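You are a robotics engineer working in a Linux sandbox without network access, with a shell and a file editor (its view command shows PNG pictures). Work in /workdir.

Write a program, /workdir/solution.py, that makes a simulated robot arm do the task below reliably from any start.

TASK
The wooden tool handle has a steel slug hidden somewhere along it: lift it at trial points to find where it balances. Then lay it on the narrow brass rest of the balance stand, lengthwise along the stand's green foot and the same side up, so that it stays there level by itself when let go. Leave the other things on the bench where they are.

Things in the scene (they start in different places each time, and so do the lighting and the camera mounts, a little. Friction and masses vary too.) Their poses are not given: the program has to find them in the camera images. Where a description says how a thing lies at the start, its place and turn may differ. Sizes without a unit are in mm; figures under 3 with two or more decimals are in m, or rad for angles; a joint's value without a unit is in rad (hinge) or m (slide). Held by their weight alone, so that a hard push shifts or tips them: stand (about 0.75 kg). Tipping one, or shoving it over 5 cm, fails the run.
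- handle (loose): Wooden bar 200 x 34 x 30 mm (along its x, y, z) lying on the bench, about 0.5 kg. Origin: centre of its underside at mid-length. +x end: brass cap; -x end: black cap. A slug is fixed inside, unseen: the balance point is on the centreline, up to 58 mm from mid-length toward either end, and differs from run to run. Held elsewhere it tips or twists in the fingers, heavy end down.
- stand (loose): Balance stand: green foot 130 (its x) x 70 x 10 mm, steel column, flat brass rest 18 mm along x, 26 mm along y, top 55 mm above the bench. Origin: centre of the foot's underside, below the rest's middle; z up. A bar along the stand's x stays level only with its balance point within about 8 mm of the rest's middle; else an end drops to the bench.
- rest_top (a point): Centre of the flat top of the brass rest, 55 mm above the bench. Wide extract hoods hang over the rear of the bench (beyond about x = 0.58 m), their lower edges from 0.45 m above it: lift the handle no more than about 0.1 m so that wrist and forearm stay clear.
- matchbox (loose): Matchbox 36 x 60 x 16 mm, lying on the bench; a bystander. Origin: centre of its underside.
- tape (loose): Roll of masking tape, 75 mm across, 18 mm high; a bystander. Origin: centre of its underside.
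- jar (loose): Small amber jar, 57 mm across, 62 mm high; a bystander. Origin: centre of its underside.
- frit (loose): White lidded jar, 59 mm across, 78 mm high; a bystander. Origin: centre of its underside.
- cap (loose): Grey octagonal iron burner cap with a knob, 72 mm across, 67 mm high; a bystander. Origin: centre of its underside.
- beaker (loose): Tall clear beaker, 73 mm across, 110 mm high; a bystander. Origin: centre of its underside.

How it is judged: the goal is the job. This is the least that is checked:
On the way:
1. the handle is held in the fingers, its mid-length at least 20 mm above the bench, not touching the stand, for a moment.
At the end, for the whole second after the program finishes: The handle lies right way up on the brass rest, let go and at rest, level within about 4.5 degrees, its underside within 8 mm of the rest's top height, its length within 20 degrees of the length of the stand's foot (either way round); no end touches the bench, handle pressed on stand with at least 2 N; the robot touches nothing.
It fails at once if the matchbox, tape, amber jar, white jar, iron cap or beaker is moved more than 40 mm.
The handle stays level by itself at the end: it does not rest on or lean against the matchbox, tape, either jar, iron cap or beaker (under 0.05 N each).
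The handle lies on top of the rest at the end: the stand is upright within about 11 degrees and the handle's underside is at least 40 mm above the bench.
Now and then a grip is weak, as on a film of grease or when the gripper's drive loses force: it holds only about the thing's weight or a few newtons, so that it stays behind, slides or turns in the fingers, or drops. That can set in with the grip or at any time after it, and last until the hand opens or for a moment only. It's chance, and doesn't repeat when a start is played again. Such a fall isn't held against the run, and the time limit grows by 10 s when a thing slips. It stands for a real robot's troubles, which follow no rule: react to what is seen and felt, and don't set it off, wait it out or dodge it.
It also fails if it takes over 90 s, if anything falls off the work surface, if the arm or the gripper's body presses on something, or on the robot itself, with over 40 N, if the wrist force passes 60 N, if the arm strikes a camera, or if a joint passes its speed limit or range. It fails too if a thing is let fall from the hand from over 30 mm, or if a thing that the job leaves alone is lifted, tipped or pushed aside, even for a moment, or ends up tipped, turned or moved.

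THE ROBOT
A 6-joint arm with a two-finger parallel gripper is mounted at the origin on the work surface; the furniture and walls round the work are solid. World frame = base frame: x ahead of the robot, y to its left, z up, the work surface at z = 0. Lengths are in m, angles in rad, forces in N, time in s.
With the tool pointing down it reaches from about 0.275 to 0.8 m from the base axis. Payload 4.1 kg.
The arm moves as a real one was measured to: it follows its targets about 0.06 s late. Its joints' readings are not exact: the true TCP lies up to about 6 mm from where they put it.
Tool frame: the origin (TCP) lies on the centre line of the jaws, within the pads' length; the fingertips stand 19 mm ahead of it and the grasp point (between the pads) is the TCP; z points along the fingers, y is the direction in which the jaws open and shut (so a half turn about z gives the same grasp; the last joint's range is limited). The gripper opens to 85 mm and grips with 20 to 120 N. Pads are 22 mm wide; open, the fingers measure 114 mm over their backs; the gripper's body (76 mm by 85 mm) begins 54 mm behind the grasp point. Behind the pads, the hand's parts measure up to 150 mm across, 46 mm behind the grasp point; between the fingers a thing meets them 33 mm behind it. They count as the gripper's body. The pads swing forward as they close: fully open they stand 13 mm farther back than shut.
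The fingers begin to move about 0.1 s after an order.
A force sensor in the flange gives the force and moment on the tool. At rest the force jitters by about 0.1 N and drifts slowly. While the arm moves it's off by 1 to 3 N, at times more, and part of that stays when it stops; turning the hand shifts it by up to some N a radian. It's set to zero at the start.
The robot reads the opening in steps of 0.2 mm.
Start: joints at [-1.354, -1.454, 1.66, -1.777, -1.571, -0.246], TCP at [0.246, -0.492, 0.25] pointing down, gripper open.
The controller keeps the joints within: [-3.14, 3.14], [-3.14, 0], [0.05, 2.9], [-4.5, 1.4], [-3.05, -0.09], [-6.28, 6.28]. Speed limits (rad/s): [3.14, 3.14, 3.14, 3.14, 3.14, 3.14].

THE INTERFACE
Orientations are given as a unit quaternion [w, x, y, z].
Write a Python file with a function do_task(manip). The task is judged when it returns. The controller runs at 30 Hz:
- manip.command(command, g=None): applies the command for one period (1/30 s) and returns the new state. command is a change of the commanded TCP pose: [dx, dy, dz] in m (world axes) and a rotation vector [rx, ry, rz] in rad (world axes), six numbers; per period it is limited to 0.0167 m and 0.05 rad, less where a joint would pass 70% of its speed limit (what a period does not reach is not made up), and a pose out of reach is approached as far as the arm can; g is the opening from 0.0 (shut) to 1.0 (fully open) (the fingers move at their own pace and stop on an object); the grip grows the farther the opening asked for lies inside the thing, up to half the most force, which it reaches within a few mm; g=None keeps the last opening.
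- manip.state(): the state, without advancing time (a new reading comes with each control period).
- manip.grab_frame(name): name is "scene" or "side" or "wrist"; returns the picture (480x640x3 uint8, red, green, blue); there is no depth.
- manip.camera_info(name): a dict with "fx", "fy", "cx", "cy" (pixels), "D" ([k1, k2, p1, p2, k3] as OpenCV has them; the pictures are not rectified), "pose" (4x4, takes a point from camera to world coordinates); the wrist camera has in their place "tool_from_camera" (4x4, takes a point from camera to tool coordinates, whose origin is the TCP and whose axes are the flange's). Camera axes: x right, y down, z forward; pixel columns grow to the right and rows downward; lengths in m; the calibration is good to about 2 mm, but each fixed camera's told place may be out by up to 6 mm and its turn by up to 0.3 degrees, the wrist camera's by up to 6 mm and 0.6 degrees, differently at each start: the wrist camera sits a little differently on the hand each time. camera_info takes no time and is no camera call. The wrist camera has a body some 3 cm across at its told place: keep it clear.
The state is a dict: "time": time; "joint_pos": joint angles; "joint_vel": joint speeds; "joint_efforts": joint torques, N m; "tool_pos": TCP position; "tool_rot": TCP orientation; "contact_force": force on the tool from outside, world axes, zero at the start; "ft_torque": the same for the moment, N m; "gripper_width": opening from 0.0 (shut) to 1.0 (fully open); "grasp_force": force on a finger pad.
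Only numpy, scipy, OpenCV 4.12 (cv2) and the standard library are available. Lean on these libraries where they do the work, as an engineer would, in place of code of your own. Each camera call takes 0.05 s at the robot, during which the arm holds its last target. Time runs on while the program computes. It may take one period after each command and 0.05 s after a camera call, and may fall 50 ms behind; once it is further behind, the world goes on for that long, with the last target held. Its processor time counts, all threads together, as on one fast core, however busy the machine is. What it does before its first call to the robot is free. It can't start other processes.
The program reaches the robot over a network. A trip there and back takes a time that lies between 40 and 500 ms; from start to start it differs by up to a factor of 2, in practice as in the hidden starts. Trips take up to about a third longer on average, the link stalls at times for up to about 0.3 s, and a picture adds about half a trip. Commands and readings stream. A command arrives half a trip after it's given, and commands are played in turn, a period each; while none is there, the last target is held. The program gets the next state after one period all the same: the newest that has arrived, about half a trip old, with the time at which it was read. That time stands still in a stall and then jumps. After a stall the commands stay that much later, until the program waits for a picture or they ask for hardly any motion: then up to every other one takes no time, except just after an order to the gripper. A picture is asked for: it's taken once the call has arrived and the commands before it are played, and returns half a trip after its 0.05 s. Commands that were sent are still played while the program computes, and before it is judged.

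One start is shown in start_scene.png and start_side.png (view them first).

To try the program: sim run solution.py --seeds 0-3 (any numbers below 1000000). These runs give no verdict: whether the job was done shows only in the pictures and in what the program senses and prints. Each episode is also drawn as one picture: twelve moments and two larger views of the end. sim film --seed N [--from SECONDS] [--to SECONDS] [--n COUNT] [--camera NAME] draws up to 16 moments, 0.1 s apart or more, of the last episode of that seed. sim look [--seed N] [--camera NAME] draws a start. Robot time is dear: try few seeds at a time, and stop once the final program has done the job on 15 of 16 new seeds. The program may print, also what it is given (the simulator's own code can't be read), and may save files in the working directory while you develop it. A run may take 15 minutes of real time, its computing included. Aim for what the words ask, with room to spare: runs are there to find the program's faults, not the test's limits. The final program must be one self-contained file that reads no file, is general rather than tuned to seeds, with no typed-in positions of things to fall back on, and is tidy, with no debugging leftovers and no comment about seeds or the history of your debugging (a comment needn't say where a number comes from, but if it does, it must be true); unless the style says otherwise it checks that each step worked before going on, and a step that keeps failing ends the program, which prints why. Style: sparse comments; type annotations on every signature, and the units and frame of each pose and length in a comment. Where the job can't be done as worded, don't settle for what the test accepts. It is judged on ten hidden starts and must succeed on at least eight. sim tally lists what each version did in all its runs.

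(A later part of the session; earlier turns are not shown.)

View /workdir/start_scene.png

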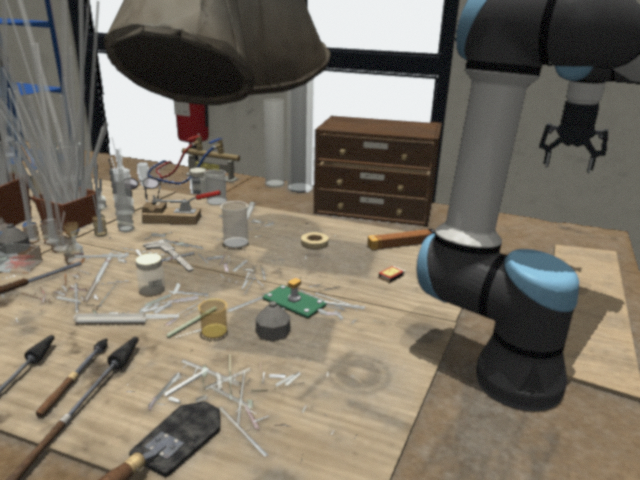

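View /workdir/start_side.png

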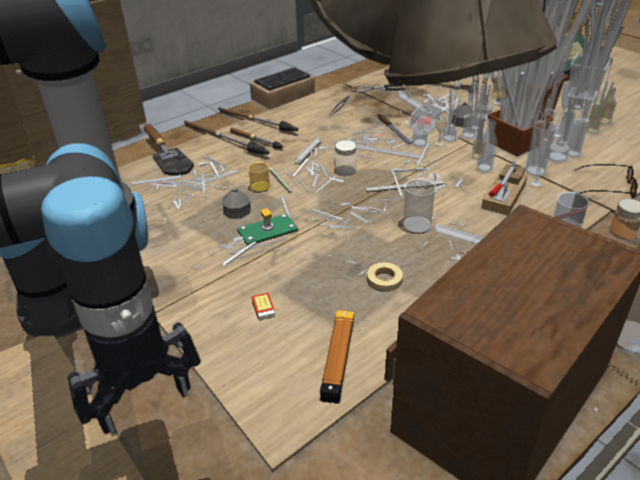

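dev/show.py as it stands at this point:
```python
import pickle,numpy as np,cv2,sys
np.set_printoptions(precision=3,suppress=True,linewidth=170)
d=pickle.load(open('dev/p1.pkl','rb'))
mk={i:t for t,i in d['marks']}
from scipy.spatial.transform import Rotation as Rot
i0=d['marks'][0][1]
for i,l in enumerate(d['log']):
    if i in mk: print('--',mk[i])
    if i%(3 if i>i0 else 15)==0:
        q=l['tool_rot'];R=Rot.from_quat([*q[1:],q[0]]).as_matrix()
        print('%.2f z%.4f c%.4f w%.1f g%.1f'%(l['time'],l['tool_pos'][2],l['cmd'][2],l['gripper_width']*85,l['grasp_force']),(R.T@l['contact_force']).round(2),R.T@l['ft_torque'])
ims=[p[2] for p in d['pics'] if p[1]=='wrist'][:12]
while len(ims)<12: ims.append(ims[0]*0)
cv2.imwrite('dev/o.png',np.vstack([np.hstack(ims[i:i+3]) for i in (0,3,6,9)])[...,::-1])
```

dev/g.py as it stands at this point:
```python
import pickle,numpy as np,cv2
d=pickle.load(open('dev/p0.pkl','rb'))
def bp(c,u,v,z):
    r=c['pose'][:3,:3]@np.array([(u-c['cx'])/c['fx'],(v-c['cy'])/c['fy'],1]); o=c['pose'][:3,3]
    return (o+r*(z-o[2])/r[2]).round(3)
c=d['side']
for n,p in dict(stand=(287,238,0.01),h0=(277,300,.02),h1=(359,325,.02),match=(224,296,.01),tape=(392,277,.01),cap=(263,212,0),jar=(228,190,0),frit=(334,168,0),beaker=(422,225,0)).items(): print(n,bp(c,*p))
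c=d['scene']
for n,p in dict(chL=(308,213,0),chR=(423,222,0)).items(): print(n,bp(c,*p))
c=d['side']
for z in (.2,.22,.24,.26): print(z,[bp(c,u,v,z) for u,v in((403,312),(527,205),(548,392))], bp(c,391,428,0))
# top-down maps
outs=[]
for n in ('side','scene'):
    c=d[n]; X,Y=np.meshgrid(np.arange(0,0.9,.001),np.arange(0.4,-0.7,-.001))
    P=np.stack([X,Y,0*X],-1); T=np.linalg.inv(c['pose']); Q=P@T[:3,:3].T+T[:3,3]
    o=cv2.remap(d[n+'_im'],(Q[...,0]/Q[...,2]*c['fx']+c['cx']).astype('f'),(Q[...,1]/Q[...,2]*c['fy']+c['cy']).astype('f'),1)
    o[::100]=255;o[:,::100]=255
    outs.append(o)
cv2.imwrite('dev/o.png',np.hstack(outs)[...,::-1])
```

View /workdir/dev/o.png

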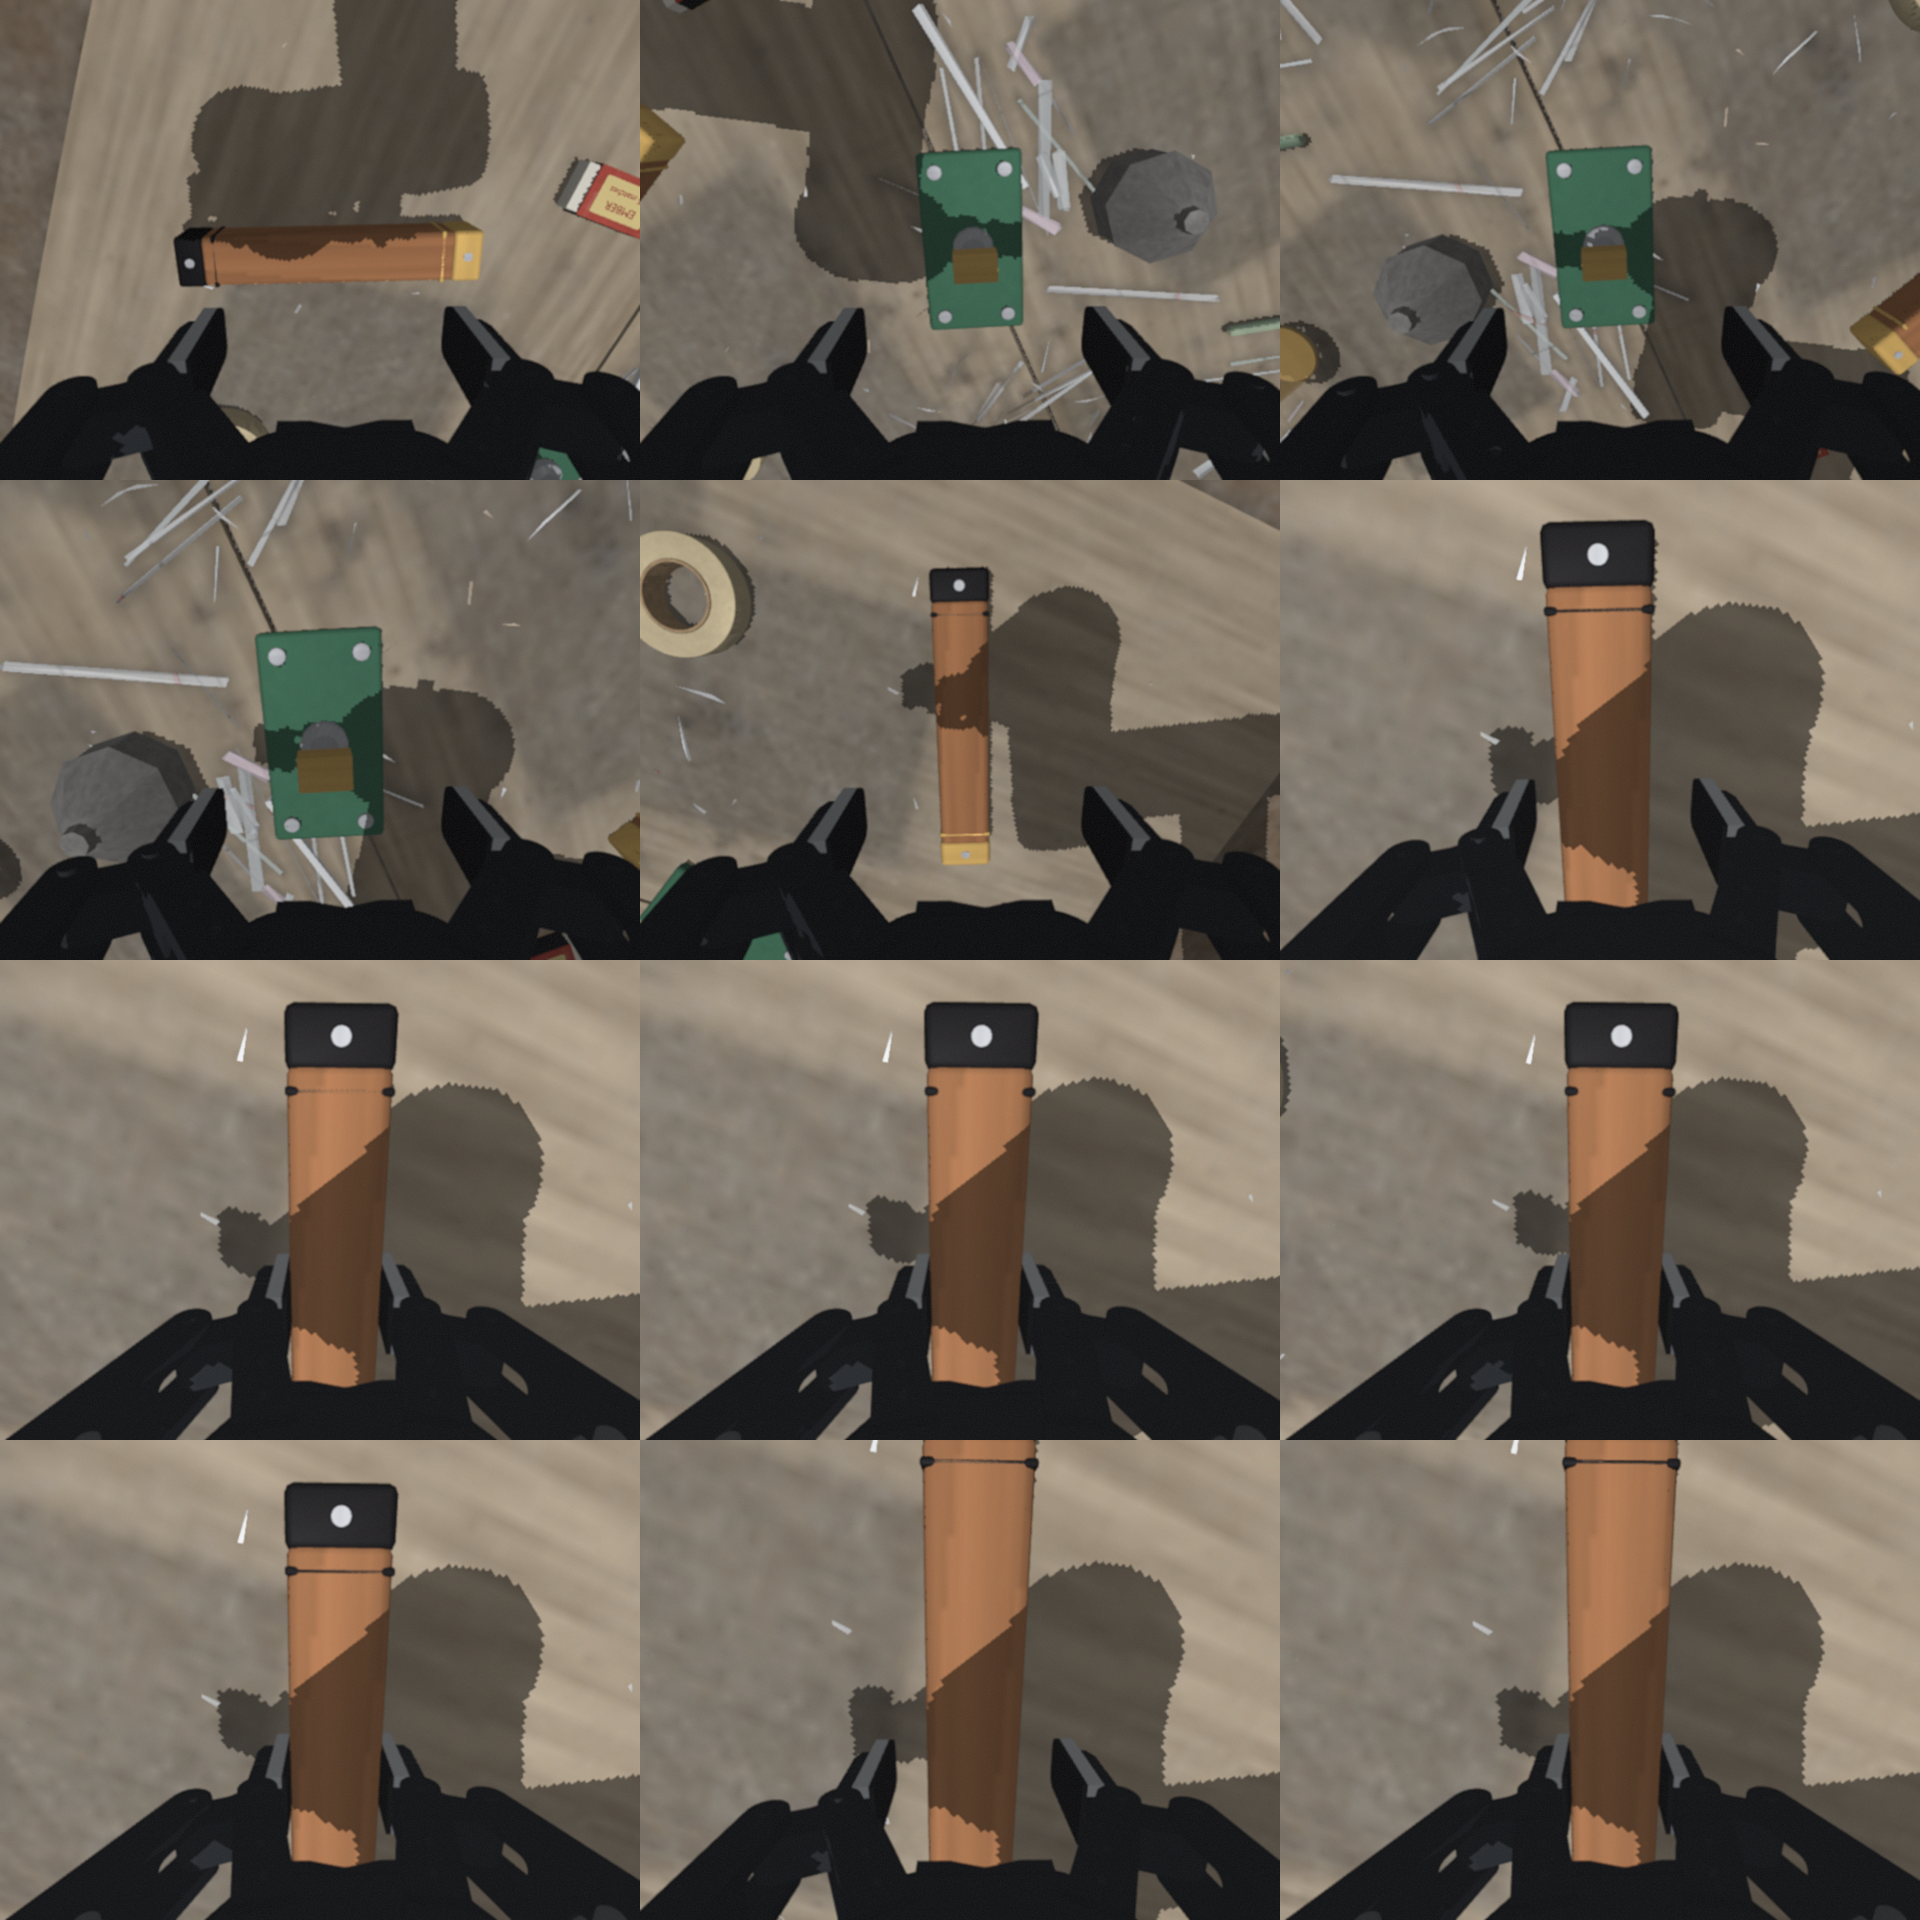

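```bash
cd /workdir; cat > dev/ft.py <<'E'
import pickle,numpy as np
from scipy.spatial.transform import Rotation as Rot
d=pickle.load(open('dev/p1.pkl','rb'))
F=[];T=[];t=[]
for l in d['log']:
    q=l['tool_rot'];R=Rot.from_quat([*q[1:],q[0]]).as_matrix()
    if l['grasp_force']==0 and l['gripper_width']>.7 and np.abs(l['joint_vel']).max()<.02: F.append(R.T@l['contact_force']);T.append(R.T@l['ft_torque'])
F=np.array(F);T=np.array(T)
A=np.c_[F,np.ones(len(F))]
c=np.linalg.lstsq(A,T,rcond=None)[0];print(c.round(4),(T-A@c).std(0),len(F))
E
python3 dev/ft.py; mkdir -p dev/looks; for s in $(seq 0 47); do for c in side scene; do p=$(sim look --seed $s --camera $c | sed 's/picture: //'); mv $p dev/looks/${c}_$s.png; done; done; sim tally
cat > dev/reg.py <<'E'
import cv2,numpy as np,pickle
d=pickle.load(open('dev/p0.pkl','rb'))
sift=cv2.SIFT_create(); out={}
for cam in('side','scene'):
    ref=cv2.imread(f'dev/looks/{cam}_0.png'); c=d[cam]
    K=np.array([[c['fx'],0,c['cx']],[0,c['fy'],c['cy']],[0,0,1]])
    mask=np.zeros((480,640),np.uint8)
    if cam=='side': cv2.fillPoly(mask,[np.array([(140,130),(420,90),(480,230),(390,330),(380,400),(270,470),(200,380)])],255)
    else: cv2.fillPoly(mask,[np.array([(0,250),(300,220),(420,330),(390,480),(0,480)])],255)
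    g=lambda i:cv2.createCLAHE(3).apply(cv2.cvtColor(i,6))
    k0,d0=sift.detectAndCompute(g(ref),mask)
    p0=np.array([k.pt for k in k0]); r=np.c_[p0,np.ones(len(p0))]@np.linalg.inv(K).T@c['pose'][:3,:3].T; o=c['pose'][:3,3]; W=o+r*(-o[2]/r[:,2:])
    T0=np.linalg.inv(c['pose'])
    for s in range(48):
        im=cv2.imread(f'dev/looks/{cam}_{s}.png'); k,dd=sift.detectAndCompute(g(im),None)
        m=[a for a,b in cv2.BFMatcher().knnMatch(d0,dd,2) if a.distance<.75*b.distance]
        P=W[[a.queryIdx for a in m]];p=np.array([k[a.trainIdx].pt for a in m])
        ok,rv,tv,inl=cv2.solvePnPRansac(P,p,K,c['D'],cv2.Rodrigues(T0[:3,:3])[0],T0[:3,3].copy().reshape(3,1),True,reprojectionError=1.5)
        T=np.eye(4);T[:3,:3]=cv2.Rodrigues(rv)[0];T[:3,3]=tv.ravel()
        out[cam,s]=dict(c,pose=np.linalg.inv(T))
pickle.dump(out,open('dev/lookcams.pkl','wb'))
outs=[]
for s in range(48):
    c=out['side',s]; X,Y=np.meshgrid(np.arange(.2,.9,.0025),np.arange(0.4,-0.45,-.0025))
    P=np.stack([X,Y,0*X+.01],-1); T=np.linalg.inv(c['pose']); Q=P@T[:3,:3].T+T[:3,3]
    o=cv2.remap(cv2.imread(f'dev/looks/side_{s}.png'),(Q[...,0]/Q[...,2]*c['fx']+c['cx']).astype('f'),(Q[...,1]/Q[...,2]*c['fy']+c['cy']).astype('f'),1)
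    o[::40,::4]=255;o[::4,::40]=255; cv2.putText(o,str(s),(5,20),0,.7,(0,255,255),2)
    outs.append(o)
for j in(0,1): cv2.imwrite(f'dev/o{j}.png',np.vstack([np.hstack(outs[i:i+6]) for i in range(24*j,24*j+24,6)]))
E
python3 dev/reg.py
```

View /workdir/dev/o0.png

View /workdir/dev/o1.png

```text
[[-0.0002  0.0345  0.009 ]
 [-0.0348  0.0002  0.0022]
 [-0.0097 -0.0038 -0.0058]
 [-0.0027  0.0001 -0.0018]] [0.0101865  0.01081809 0.00972266] 170
version 1, dev/p0.py: 1 runs, on seeds 0; peak wrist force 0 N, highest fall 0 mm, largest shift of a thing to be left alone 0 mm
version 2, dev/p1.py: 1 runs, on seeds 0; peak wrist force 60 N, highest fall 0 mm, largest shift of a thing to be left alone 0 mm
version 3, dev/p1.py: 1 runs, on seeds 0; peak wrist force 25 N, highest fall 0 mm, largest shift of a thing to be left alone 0 mm
The program as it stands hasn't run.
```

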